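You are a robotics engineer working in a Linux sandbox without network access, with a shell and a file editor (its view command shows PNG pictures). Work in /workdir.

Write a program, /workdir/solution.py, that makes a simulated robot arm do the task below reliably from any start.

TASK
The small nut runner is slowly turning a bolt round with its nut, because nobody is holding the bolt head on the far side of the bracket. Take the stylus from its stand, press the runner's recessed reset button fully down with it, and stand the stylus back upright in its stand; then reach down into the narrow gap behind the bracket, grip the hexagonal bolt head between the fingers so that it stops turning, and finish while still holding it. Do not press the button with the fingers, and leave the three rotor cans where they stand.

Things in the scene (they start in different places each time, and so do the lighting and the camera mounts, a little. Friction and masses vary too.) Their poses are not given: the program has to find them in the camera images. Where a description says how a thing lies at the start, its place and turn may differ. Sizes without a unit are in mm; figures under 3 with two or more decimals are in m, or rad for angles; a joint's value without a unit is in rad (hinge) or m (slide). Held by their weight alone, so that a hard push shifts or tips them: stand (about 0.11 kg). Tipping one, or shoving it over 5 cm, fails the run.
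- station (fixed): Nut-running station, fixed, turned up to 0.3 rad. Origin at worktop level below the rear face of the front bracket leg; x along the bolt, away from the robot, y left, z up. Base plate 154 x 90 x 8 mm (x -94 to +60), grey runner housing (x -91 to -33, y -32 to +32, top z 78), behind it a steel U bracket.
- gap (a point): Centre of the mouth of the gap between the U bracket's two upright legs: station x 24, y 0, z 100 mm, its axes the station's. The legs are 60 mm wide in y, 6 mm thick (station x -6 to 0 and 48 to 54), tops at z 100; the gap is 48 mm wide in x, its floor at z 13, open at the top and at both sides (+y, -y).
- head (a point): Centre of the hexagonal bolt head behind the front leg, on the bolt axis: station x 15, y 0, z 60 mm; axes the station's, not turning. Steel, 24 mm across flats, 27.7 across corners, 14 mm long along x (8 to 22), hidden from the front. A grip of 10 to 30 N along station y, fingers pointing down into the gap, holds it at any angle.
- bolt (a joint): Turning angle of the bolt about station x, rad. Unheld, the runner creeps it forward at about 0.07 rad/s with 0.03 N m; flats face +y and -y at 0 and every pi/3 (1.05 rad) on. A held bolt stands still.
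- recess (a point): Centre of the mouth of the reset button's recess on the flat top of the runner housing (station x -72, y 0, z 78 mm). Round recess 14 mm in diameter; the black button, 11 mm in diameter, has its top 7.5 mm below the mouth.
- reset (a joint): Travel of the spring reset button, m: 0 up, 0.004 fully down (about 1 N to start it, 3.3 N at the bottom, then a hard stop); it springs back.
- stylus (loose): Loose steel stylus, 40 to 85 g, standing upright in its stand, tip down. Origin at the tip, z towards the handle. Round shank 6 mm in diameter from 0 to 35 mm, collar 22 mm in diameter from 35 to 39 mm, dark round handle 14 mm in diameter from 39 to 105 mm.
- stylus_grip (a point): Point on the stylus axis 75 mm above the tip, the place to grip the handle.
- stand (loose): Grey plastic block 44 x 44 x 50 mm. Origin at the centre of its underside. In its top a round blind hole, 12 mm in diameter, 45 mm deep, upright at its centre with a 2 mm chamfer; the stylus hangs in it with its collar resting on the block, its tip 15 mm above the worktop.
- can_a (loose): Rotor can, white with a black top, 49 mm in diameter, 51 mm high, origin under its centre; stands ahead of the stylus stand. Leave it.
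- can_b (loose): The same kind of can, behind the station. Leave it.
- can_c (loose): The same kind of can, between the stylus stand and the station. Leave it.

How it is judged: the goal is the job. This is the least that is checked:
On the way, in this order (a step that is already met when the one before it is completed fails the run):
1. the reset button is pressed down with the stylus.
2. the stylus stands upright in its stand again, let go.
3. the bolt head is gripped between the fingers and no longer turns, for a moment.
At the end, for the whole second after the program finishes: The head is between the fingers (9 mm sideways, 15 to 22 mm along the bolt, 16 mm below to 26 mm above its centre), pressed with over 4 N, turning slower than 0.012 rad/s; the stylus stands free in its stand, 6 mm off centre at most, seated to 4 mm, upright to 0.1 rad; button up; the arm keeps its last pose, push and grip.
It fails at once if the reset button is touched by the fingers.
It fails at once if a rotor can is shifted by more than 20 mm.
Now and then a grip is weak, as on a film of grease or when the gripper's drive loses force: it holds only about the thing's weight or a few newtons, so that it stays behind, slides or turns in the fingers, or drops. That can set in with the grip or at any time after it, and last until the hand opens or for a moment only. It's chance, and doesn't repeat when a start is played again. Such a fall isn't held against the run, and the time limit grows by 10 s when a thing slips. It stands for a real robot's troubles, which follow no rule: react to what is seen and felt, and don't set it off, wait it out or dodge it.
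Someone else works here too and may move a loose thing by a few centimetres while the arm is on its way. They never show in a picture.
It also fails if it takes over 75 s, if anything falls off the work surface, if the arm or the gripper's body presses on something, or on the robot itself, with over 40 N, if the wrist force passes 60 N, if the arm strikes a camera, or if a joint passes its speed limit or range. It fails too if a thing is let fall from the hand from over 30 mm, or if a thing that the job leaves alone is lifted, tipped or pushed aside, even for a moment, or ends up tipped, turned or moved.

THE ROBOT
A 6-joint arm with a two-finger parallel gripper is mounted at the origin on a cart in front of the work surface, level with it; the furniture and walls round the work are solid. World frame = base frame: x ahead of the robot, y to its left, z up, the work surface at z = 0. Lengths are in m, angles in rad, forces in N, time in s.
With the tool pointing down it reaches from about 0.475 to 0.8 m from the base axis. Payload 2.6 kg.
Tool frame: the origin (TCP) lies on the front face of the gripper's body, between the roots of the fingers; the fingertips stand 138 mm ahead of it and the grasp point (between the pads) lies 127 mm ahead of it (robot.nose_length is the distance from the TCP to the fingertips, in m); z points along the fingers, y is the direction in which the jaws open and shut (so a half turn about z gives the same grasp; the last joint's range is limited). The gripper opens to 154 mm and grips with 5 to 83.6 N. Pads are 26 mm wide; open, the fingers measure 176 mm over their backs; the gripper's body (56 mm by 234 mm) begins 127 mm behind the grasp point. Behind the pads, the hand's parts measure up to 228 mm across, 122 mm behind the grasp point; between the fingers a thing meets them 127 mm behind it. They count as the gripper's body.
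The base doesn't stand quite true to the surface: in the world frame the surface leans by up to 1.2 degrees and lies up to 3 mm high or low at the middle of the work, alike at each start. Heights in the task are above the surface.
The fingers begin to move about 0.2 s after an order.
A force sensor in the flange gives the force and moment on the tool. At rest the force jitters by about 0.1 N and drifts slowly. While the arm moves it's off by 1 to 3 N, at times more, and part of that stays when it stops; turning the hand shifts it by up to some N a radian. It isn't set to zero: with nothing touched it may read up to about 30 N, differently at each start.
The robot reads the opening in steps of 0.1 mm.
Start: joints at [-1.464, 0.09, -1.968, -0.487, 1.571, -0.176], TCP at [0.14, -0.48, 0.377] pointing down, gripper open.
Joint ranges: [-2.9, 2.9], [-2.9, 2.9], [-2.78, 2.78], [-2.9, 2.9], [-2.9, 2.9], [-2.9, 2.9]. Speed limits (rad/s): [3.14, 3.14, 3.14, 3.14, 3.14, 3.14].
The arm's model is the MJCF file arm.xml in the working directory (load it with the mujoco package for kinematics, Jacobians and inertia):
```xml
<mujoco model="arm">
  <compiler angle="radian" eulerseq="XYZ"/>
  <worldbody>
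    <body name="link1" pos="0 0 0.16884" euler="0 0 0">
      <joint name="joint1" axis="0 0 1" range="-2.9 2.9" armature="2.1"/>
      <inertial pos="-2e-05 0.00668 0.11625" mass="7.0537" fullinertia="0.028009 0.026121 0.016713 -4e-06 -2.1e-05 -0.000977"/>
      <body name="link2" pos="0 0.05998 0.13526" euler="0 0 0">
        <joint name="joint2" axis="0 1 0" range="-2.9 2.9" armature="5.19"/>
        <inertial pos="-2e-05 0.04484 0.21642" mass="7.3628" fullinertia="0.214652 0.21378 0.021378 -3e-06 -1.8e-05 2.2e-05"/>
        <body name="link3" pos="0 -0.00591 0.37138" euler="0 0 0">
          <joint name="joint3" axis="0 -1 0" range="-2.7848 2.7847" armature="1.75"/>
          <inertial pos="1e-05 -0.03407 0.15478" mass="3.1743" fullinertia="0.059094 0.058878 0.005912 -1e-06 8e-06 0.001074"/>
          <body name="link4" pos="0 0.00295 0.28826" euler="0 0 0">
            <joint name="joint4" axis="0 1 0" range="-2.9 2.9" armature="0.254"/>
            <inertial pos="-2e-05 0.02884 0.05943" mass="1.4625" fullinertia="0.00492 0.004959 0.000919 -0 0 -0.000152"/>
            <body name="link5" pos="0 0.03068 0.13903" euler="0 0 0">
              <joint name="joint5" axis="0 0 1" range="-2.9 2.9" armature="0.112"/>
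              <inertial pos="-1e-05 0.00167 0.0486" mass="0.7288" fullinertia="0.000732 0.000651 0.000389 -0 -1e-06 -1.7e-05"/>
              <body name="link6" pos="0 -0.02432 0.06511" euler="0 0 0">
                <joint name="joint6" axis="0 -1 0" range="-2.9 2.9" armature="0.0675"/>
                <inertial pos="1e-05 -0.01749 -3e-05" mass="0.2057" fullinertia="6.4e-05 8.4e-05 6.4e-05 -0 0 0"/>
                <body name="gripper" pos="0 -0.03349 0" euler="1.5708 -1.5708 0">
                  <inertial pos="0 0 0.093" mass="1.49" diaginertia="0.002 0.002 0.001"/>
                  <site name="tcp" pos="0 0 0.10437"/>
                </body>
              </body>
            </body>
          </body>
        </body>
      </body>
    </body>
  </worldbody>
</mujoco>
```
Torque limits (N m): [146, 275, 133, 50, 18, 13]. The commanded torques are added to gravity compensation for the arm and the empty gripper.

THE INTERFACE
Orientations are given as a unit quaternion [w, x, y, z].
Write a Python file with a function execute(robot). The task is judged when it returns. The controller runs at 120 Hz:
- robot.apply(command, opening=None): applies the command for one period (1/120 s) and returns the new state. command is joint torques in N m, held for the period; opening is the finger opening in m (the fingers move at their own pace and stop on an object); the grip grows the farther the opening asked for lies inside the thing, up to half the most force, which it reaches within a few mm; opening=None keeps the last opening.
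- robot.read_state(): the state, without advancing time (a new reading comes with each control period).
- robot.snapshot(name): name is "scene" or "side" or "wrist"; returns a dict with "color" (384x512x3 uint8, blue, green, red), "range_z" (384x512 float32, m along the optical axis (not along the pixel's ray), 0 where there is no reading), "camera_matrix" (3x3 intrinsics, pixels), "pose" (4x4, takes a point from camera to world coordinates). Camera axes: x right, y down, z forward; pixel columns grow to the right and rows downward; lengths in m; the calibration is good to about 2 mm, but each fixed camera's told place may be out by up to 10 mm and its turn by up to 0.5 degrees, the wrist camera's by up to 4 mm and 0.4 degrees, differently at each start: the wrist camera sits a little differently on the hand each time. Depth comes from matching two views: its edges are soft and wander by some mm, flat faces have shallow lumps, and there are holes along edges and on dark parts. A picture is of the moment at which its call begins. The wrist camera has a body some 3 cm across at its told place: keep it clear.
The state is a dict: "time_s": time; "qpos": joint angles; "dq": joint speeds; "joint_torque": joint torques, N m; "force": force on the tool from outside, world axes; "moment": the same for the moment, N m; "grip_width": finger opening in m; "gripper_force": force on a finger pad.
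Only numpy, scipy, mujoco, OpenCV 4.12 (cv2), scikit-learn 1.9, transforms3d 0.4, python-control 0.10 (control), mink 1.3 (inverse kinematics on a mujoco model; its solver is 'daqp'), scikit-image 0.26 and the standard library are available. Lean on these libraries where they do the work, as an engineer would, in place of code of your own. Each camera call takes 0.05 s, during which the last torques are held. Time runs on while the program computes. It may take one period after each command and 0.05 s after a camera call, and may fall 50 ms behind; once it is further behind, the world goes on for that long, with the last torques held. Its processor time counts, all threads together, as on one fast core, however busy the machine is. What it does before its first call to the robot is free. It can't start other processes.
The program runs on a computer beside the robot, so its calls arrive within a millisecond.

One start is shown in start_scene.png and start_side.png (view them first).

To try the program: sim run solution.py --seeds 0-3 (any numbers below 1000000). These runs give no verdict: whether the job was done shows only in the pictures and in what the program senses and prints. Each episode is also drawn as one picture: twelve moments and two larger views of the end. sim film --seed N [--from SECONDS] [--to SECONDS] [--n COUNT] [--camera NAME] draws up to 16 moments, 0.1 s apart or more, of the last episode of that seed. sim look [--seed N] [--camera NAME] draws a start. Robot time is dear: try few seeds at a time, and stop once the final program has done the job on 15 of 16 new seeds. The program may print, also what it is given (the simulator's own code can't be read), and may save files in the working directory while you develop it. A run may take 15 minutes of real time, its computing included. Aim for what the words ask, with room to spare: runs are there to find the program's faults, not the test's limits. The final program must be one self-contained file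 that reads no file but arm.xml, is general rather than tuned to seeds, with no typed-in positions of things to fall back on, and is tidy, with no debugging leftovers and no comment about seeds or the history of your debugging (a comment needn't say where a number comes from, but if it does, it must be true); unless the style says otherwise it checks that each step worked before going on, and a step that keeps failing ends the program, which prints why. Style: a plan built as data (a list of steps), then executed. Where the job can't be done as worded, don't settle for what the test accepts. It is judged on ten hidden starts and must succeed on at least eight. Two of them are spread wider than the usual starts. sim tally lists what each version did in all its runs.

```bash
cd /workdir; ls -la; cat arm.xml | head -5; sim --help; nproc
```

View /workdir/start_scene.png

View /workdir/start_side.png

```text
total 512
drwxr-xr-x  3 agent agent   4096 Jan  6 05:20 .
drwxr-xr-x 23 root  root    4096 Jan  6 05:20 ..
-rw-r--r--  1 agent agent   2093 Jan  1  1970 arm.xml
drwxr-xr-x  2 agent agent   4096 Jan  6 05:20 pics
-rw-r--r--  1 agent agent 302109 Jan  1  1970 start_scene.png
-rw-r--r--  1 agent agent 203351 Jan  1  1970 start_side.png
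<mujoco model="arm">
  <compiler angle="radian" eulerseq="XYZ"/>
  <worldbody>
    <body name="link1" pos="0 0 0.16884" euler="0 0 0">
      <joint name="joint1" axis="0 0 1" range="-2.9 2.9" armature="2.1"/>
usage: sim [-h] {run,look,film,tally} ...

positional arguments:
  {run,look,film,tally}

options:
  -h, --help            show this help message and exit
4
```

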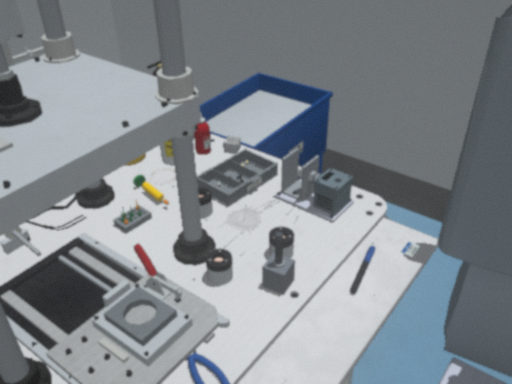

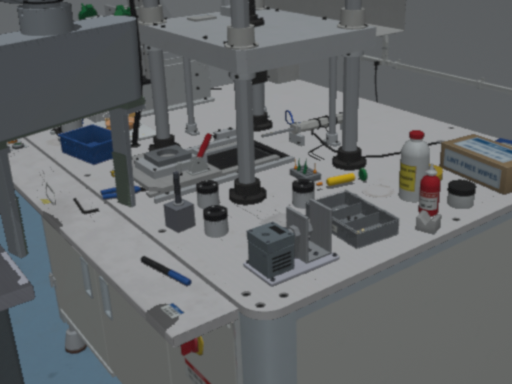

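```bash
cd /workdir; for c in run look film tally; do sim $c --help; done; ls pics; python -c "import mujoco,sys;print(mujoco.__version__,sys.version)"; python -c "import matplotlib; print('mpl')"; sim tally
```

```text
usage: sim run [-h] [--seeds SEEDS] [--film] program

positional arguments:
  program

options:
  -h, --help     show this help message and exit
  --seeds SEEDS
  --film
usage: sim look [-h] [--seed SEED] [--camera CAMERA]

options:
  -h, --help       show this help message and exit
  --seed SEED
  --camera CAMERA
usage: sim film [-h] [--seed SEED] [--from START] [--to STOP] [--n N]
                [--camera CAMERA]

options:
  -h, --help       show this help message and exit
  --seed SEED
  --from START
  --to STOP
  --n N
  --camera CAMERA
usage: sim tally [-h] [program]

positional arguments:
  program

options:
  -h, --help  show this help message and exit
3.10.0 3.13.15 (main, Aug  5 2026, 12:25:43) [GCC 15.3.0]
mpl
no runs yet
```

```bash
cd /workdir; mkdir -p dev data; cat > dev/snap0.py <<'E'
import numpy as np, pickle, time, os
def execute(robot):
    s=robot.read_state(); print(s, robot.nose_length, [a for a in dir(robot) if not a.startswith('__')])
    d={}
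    for n in ['scene','side','wrist']:
        d[n]=robot.snapshot(n); print(n,d[n]['camera_matrix'],d[n]['pose'])
    d['s']=s
    pickle.dump(d,open('/workdir/data/s0_%d.pkl'%(time.time()*1000),'wb'))
E
sim run dev/snap0.py --seeds 0-3; ls data pics
```

```text
seed 0: ran (1.45 s)
  peaks (forces smoothed over 0.04 s; joint_speed as a share of its limit): {'wrist_N': 1.79, 'joint_speed': 0.02}
  printed:
    {'time_s': 0.0, 'qpos': array([-1.46439078,  0.09404672, -1.97491909, -0.48108421,  1.57073856,
           -0.17631467]), 'dq': array([ 8.42481585e-04, -4.87105360e-04, -1.70223739e-03, -7.06088953e-04,
           -1.40259582e-03, -5.63811659e-05]), 'joint_torque': array([ 3.49109825e-01, -2.28697538e+01,  1.88416968e+01, -5.24968840e+00,
            2.34079561e-02,  9.25981819e-03]), 'force': array([  6.38526962,  11.86804161, -19.85316908]), 'moment': array([ 0.39306225, -0.02855542,  0.11048822]), 'gripper_force': 0.0, 'grip_width': 0.15430000000000002} 0.1385 ['Unreachable', 'apply', 'nose_length', 'read_state', 'snapshot']
    scene [[509.81654944   0.         250.33476632]
     [  0.         509.81654944 196.32177938]
     [  0.           0.           1.        ]] [[-0.81326813 -0.34102473  0.47148391  0.10127077]
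     [-0.58181848  0.48919494 -0.64975039  0.42619257]
     [-0.00906659 -0.80273934 -0.59626115  0.68509651]
     [ 0.          0.          0.          1.        ]]
    side [[655.64035951   0.         267.33399118]
     [  0.         655.64035951 187.40918337]
     [  0.           0.           1.        ]] [[ 0.79990818 -0.25686576  0.54237154 -0.1195697 ]
     [-0.59912109 -0.28962068  0.74644074 -1.20163517]
     [-0.03465305 -0.92203028 -0.38556364  0.59360545]
     [ 0.          0.          0.          1.        ]]
    wrist [[356.12204828   0.         254.99796701]
     [  0.         356.12204828 195.88658902]
     [  0.           0.           1.        ]] [[-0.96042974 -0.26996563 -0.06850742  0.14880145]
     [-0.27851569  0.92919854  0.24293845 -0.55946256]
     [-0.00192804  0.2524057  -0.96761958  0.45206498]
     [ 0.          0.          0.          1.        ]]
seed 1: ran (1.45 s)
  peaks (forces smoothed over 0.04 s; joint_speed as a share of its limit): {'wrist_N': 1.79, 'joint_speed': 0.02}
  printed:
    {'time_s': 0.0, 'qpos': array([-1.46438436,  0.0940526 , -1.97492805, -0.4810906 ,  1.57074038,
           -0.17629769]), 'dq': array([-3.16503000e-04,  3.29897942e-04, -1.45504596e-03, -7.83112208e-05,
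            1.82249651e-03,  1.40599122e-03]), 'joint_torque': array([ 3.54154921e-01, -2.29002615e+01,  1.88532115e+01, -5.24623337e+00,
            4.91166412e-02,  2.16189229e-02]), 'force': array([  1.65560944, -11.60251528,  -5.1271885 ]), 'moment': array([ 0.03315952, -0.0025219 ,  0.03325761]), 'gripper_force': 0.0, 'grip_width': 0.15430000000000002} 0.1385 ['Unreachable', 'apply', 'nose_length', 'read_state', 'snapshot']
    scene [[509.81654944   0.         250.33476632]
     [  0.         509.81654944 196.32177938]
     [  0.           0.           1.        ]] [[-0.78240977 -0.37539736  0.49690218  0.11915451]
     [-0.62273643  0.46410707 -0.62992377  0.44574307]
     [ 0.0058559  -0.80229761 -0.59689552  0.68364943]
     [ 0.          0.          0.          1.        ]]
    side [[655.64035951   0.         267.33399118]
     [  0.         655.64035951 187.40918337]
     [  0.           0.           1.        ]] [[ 0.80490261 -0.26231837  0.53227894 -0.10155392]
     [-0.59307023 -0.32539653  0.73646778 -1.1970101 ]
     [-0.0199873  -0.90846363 -0.41748573  0.61703512]
     [ 0.          0.          0.          1.        ]]
    wrist [[356.12204828   0.         254.99796701]
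     [  0.         356.12204828 195.88658902]
     [  0.           0.           1.        ]] [[-0.96042974 -0.26996563 -0.06850742  0.14880408]
     [-0.27851569  0.92919854  0.24293845 -0.55946209]
     [-0.00192804  0.2524057  -0.96761958  0.45206513]
     [ 0.          0.          0.          1.        ]]
seed 2: ran (1.45 s)
  peaks (forces smoothed over 0.04 s; joint_speed as a share of its limit): {'wrist_N': 1.79, 'joint_speed': 0.02}
  printed:
    {'time_s': 0.0, 'qpos': array([-1.46437572,  0.09405282, -1.97492392, -0.48108481,  1.57073339,
           -0.17629254]), 'dq': array([-0.0005255 , -0.0007165 ,  0.00104193,  0.00059614,  0.0010104 ,
           -0.00128874]), 'joint_torque': array([ 3.49193402e-01, -2.29207690e+01,  1.88407876e+01, -5.25015219e+00,
            2.55189840e-02, -1.68047477e-02]), 'force': array([ -0.481026  ,  -4.18419326, -17.11419474]), 'moment': array([ 0.0836212 , -0.25986653,  0.06274282]), 'gripper_force': 0.0, 'grip_width': 0.15430000000000002} 0.1385 ['Unreachable', 'apply', 'nose_length', 'read_state', 'snapshot']
    scene [[509.81654944   0.         250.33476632]
     [  0.         509.81654944 196.32177938]
     [  0.           0.           1.        ]] [[-0.79041911 -0.37550757  0.48397489  0.09538775]
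     [-0.61245858  0.46962208 -0.63588489  0.42912528]
     [ 0.01149429 -0.79903014 -0.6011811   0.6897975 ]
     [ 0.          0.          0.          1.        ]]
    side [[655.64035951   0.         267.33399118]
     [  0.         655.64035951 187.40918337]
     [  0.           0.           1.        ]] [[ 0.8109533  -0.24218469  0.53263621 -0.09542624]
     [-0.5844707  -0.29272446  0.75677367 -1.19960744]
     [-0.02736335 -0.92501836 -0.37893572  0.61275097]
     [ 0.          0.          0.          1.        ]]
    wrist [[356.12204828   0.         254.99796701]
     [  0.         356.12204828 195.88658902]
     [  0.           0.           1.        ]] [[-0.96042974 -0.26996563 -0.06850742  0.14880434]
     [-0.27851569  0.92919854  0.24293845 -0.5594603 ]
     [-0.00192804  0.2524057  -0.96761958  0.45206642]
     [ 0.          0.          0.          1.        ]]
seed 3: ran (1.45 s)
  peaks (forces smoothed over 0.04 s; joint_speed as a share of its limit): {'wrist_N': 1.79, 'joint_speed': 0.02}
  printed:
    {'time_s': 0.0, 'qpos': array([-1.46438194,  0.09405167, -1.97493033, -0.48108554,  1.57074902,
           -0.17630107]), 'dq': array([-0.00080151,  0.00087185,  0.00015956,  0.00092976, -0.00033622,
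           -0.00089516]), 'joint_torque': array([ 3.29721386e-01, -2.29552238e+01,  1.88355464e+01, -5.22405117e+00,
            3.64974802e-02, -3.38252371e-03]), 'force': array([5.6894529 , 0.17900713, 0.92564692]), 'moment': array([-0.01359914, -0.07269803,  0.05220965]), 'gripper_force': 0.0, 'grip_width': 0.15430000000000002} 0.1385 ['Unreachable', 'apply', 'nose_length', 'read_state', 'snapshot']
    scene [[509.81654944   0.         250.33476632]
     [  0.         509.81654944 196.32177938]
     [  0.           0.           1.        ]] [[-0.77798724 -0.39310944  0.49010286  0.10630329]
     [-0.62752572  0.44798106 -0.636808    0.44171412]
     [ 0.03077844 -0.80298066 -0.59520984  0.69417602]
     [ 0.          0.          0.          1.        ]]
    side [[655.64035951   0.         267.33399118]
     [  0.         655.64035951 187.40918337]
     [  0.           0.           1.        ]] [[ 0.81367951 -0.21569535  0.53981586 -0.11981445]
     [-0.5809084  -0.33637505  0.74121337 -1.20028318]
     [ 0.02170431 -0.9166937  -0.39900073  0.61048047]
     [ 0.          0.          0.          1.        ]]
    wrist [[356.12204828   0.         254.99796701]
     [  0.         356.12204828 195.88658902]
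     [  0.           0.           1.        ]] [[-0.96042974 -0.26996563 -0.06850742  0.1488023 ]
     [-0.27851569  0.92919854  0.24293845 -0.55946255]
     [-0.00192804  0.2524057  -0.96761958  0.45206492]
     [ 0.          0.          0.          1.        ]]
4 run
data:
s0_1799212905598.pkl
s0_1799212905650.pkl
s0_1799212905866.pkl
s0_1799212906964.pkl

pics:
```

```bash
cd /workdir; cat > dev/viz.py <<'E'
import numpy as np, pickle, glob, cv2, matplotlib; matplotlib.use('Agg'); import matplotlib.pyplot as plt
def cloud(s):
    z=s['range_z'];K=s['camera_matrix'];v,u=np.mgrid[:z.shape[0],:z.shape[1]]
    P=np.stack([(u-K[0,2])/K[0,0]*z,(v-K[1,2])/K[1,1]*z,z],-1)
    W=P@s['pose'][:3,:3].T+s['pose'][:3,3]
    return W[z>0],s['color'][z>0][:,::-1]/255.
E
cat > dev/v1.py <<'E'
from viz import *
fs=sorted(glob.glob('/workdir/data/s0*'))
d=pickle.load(open(fs[0],'rb'))
fig,ax=plt.subplots(2,2,figsize=(20,20))
for i,n in enumerate(['scene','side']):
    P,C=cloud(d[n]);o=np.argsort(P[:,2]);P=P[o];C=C[o]
    m=P[:,2]>-.05
    ax[0,i].scatter(P[m,0],P[m,1],c=C[m],s=4);ax[1,i].scatter(P[m,0],P[m,1],c=P[m,2],s=4,vmin=-.01,vmax=.4,cmap='turbo')
for a in ax.flat:a.set_xlim(0.1,1.2);a.set_ylim(-.7,.4);a.set_aspect('equal');a.grid();a.set_facecolor('pink')
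plt.tight_layout();plt.savefig('/workdir/pics/a.png',dpi=80)
rows=[]
for f in fs:
    d=pickle.load(open(f,'rb'));rows.append(np.hstack([d[n]['color'] for n in ['scene','side','wrist']]))
cv2.imwrite('/workdir/pics/b.png',np.vstack(rows))
E
cd dev; python v1.py
```

View /workdir/pics/a.png

View /workdir/pics/b.png

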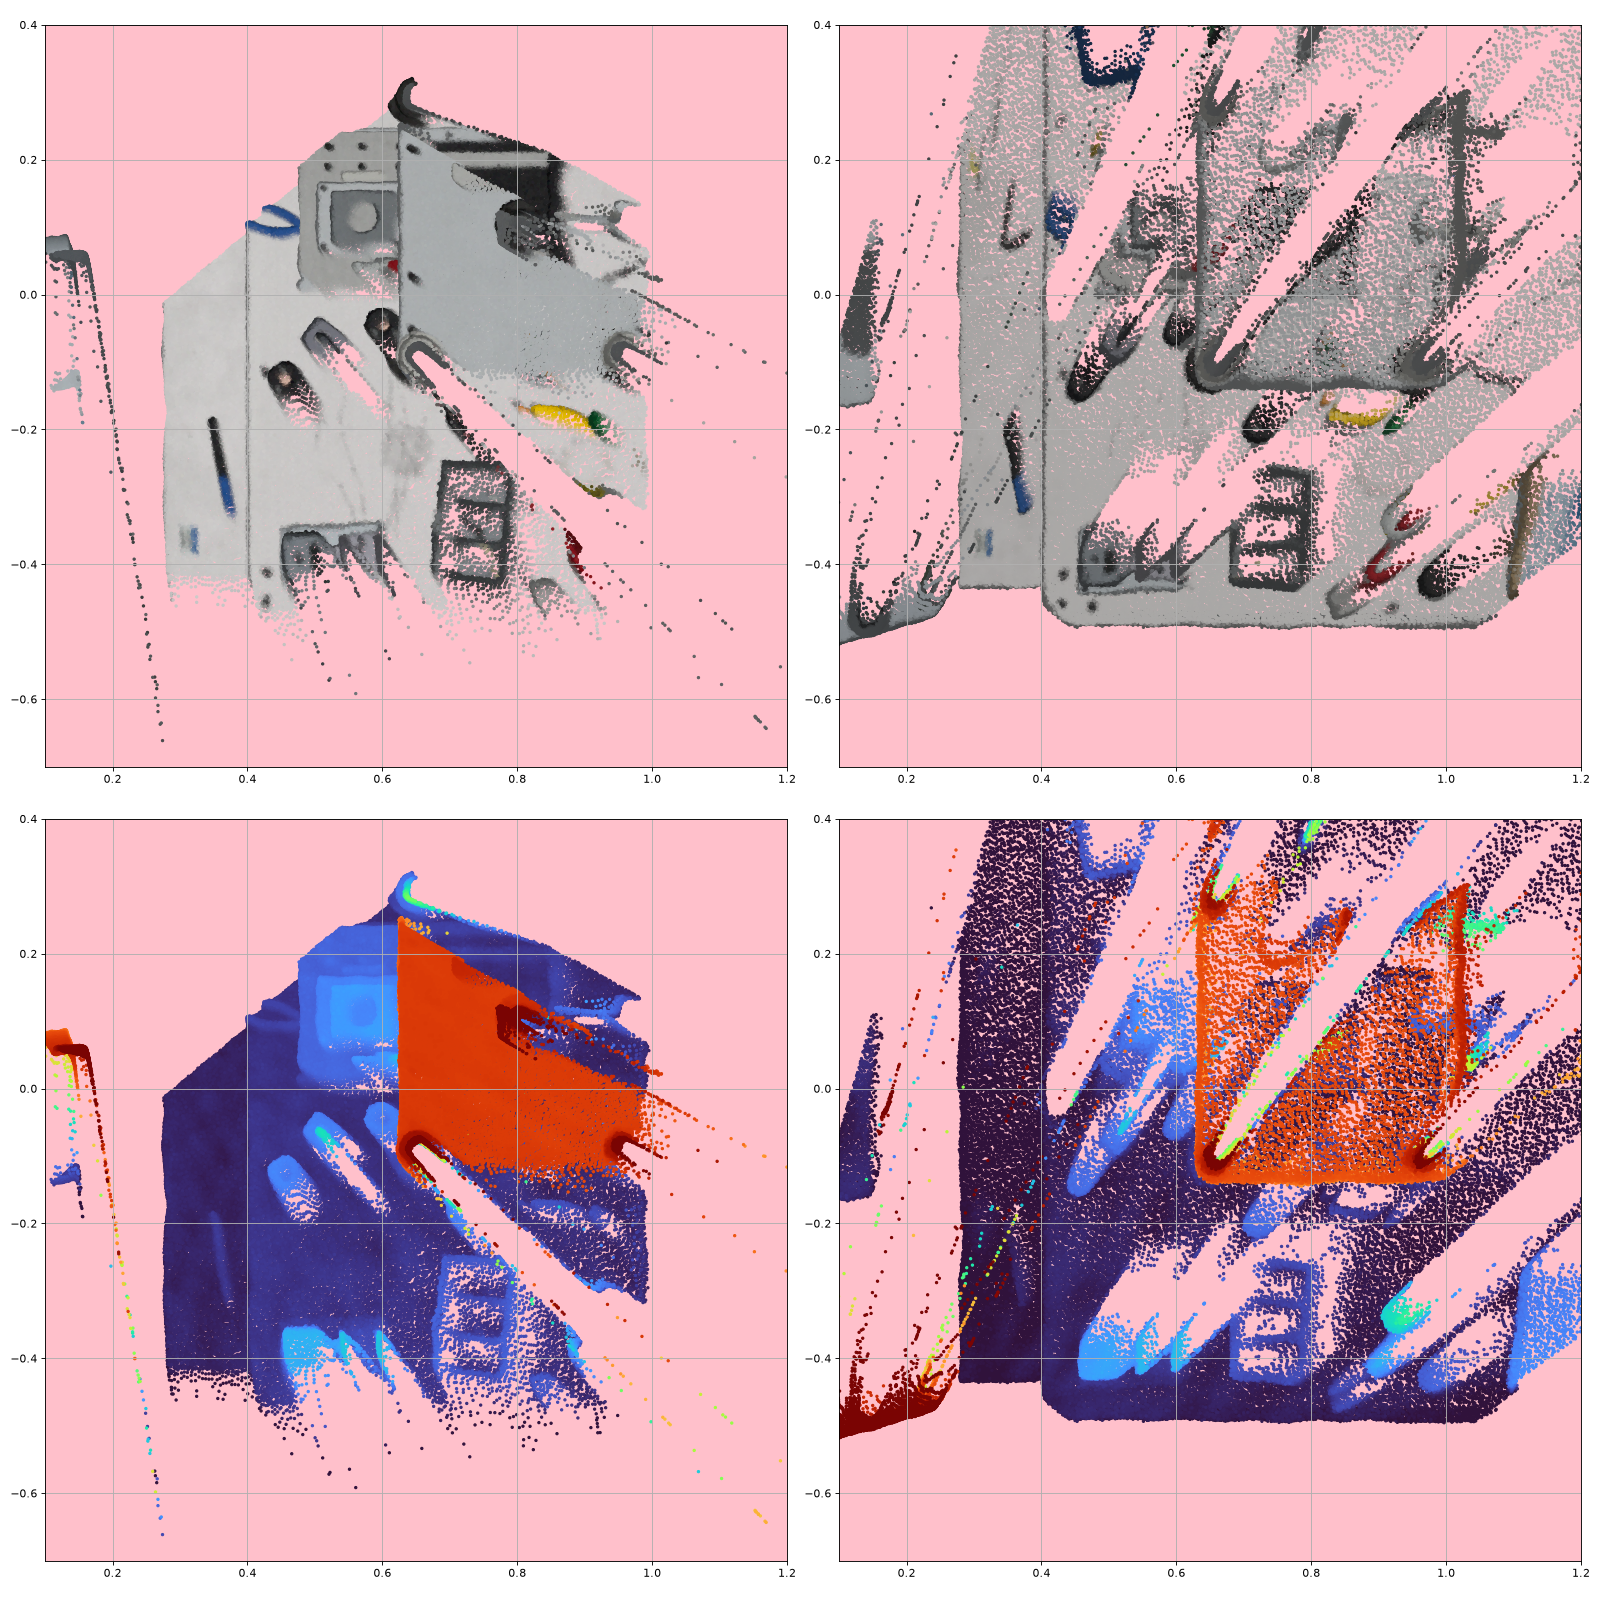

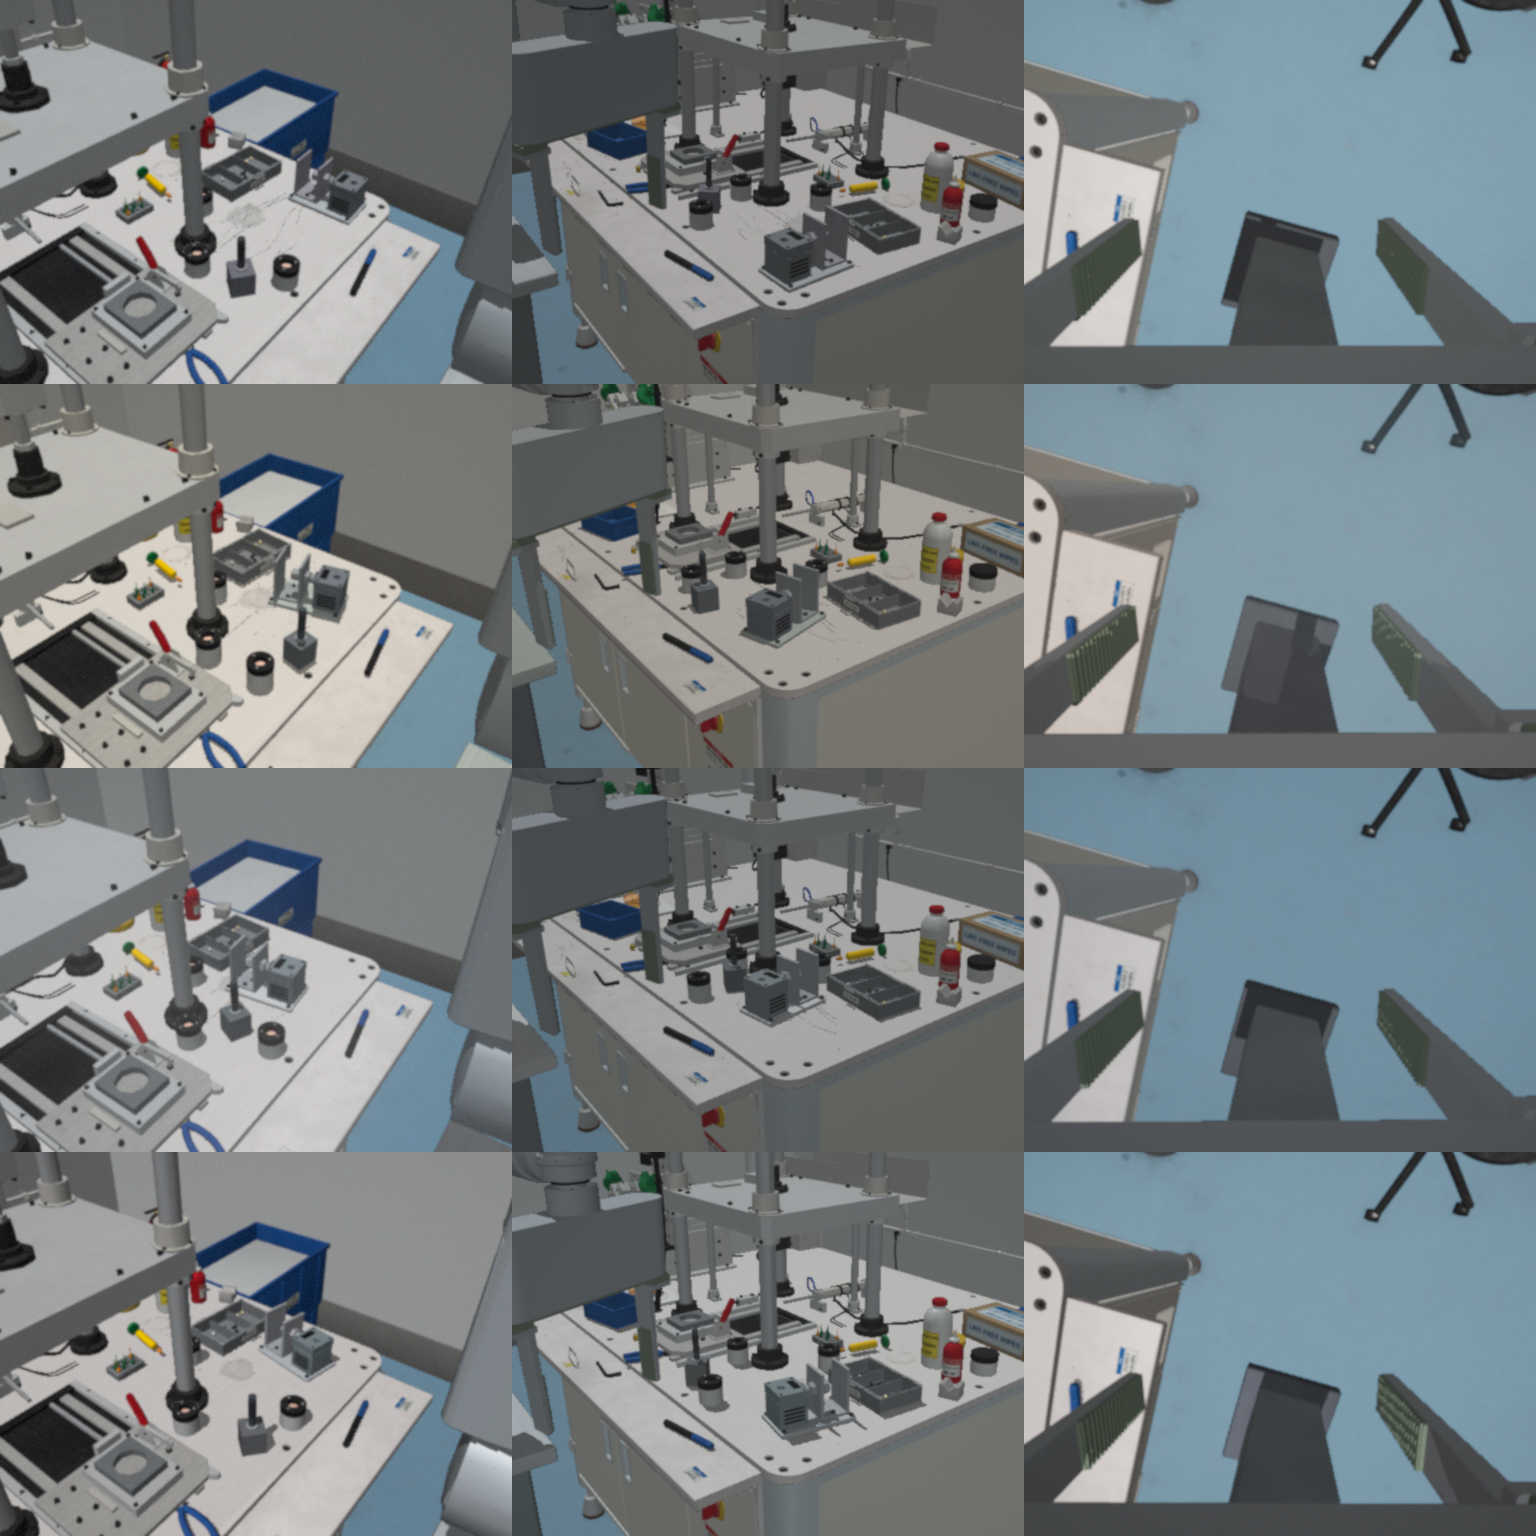

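```bash
cd /workdir; sed -i 's/print(s, robot.*$/pass/; s/; print(n,d.*$//' dev/snap0.py; sim run dev/snap0.py --seeds 4-15 | tail -2
cat > dev/v2.py <<'E'
from viz import *
import mujoco
fs=sorted(glob.glob('/workdir/data/s0*'))
m=mujoco.MjModel.from_xml_path('/workdir/arm.xml');D=mujoco.MjData(m)
fig,ax=plt.subplots(4,4,figsize=(20,20))
for f,a in zip(fs,ax.flat):
    d=pickle.load(open(f,'rb'))
    P=np.vstack([cloud(d[n])[0] for n in ['scene','side']]);P=P[np.argsort(P[:,2])];P=P[(P[:,2]>-.03)&(P[:,2]<.15)]
    a.scatter(P[:,0],P[:,1],c=P[:,2],s=4,vmin=-.01,vmax=.125,cmap='turbo');a.set_xlim(0.35,.85);a.set_ylim(-.48,.05);a.set_aspect('equal');a.grid()
D.qpos[:]=d['s']['qpos'];mujoco.mj_forward(m,D)
T=np.eye(4);T[:3,:3]=D.site_xmat[0].reshape(3,3);T[:3,3]=D.site_xpos[0];np.set_printoptions(precision=4,suppress=True);print(T);print(np.linalg.inv(T)@d['wrist']['pose']);print(D.xpos)
plt.tight_layout();plt.savefig('/workdir/pics/a.png',dpi=90)
E
cd dev; python v2.py
```

View /workdir/pics/a.png

```text
  peaks (forces smoothed over 0.04 s; joint_speed as a share of its limit): {'wrist_N': 1.79, 'joint_speed': 0.02}
12 run
[[ 0.2789 -0.9603 -0.0019  0.1392]
 [-0.9602 -0.2789  0.017  -0.4774]
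 [-0.0168 -0.0029 -0.9999  0.3705]
 [ 0.      0.      0.      1.    ]]
[[-0.0004 -0.9717 -0.2361  0.0802]
 [ 1.     -0.0007  0.0009  0.0134]
 [-0.001  -0.2361  0.9717 -0.083 ]
 [ 0.      0.      0.      1.    ]]
[[ 0.      0.      0.    ]
 [ 0.      0.      0.1688]
 [ 0.0596  0.0064  0.3041]
 [ 0.0575 -0.0289  0.6738]
 [ 0.0873 -0.2804  0.5361]
 [ 0.1326 -0.4154  0.5337]
 [ 0.1394 -0.4797  0.5083]
 [ 0.1394 -0.4791  0.4748]]
```

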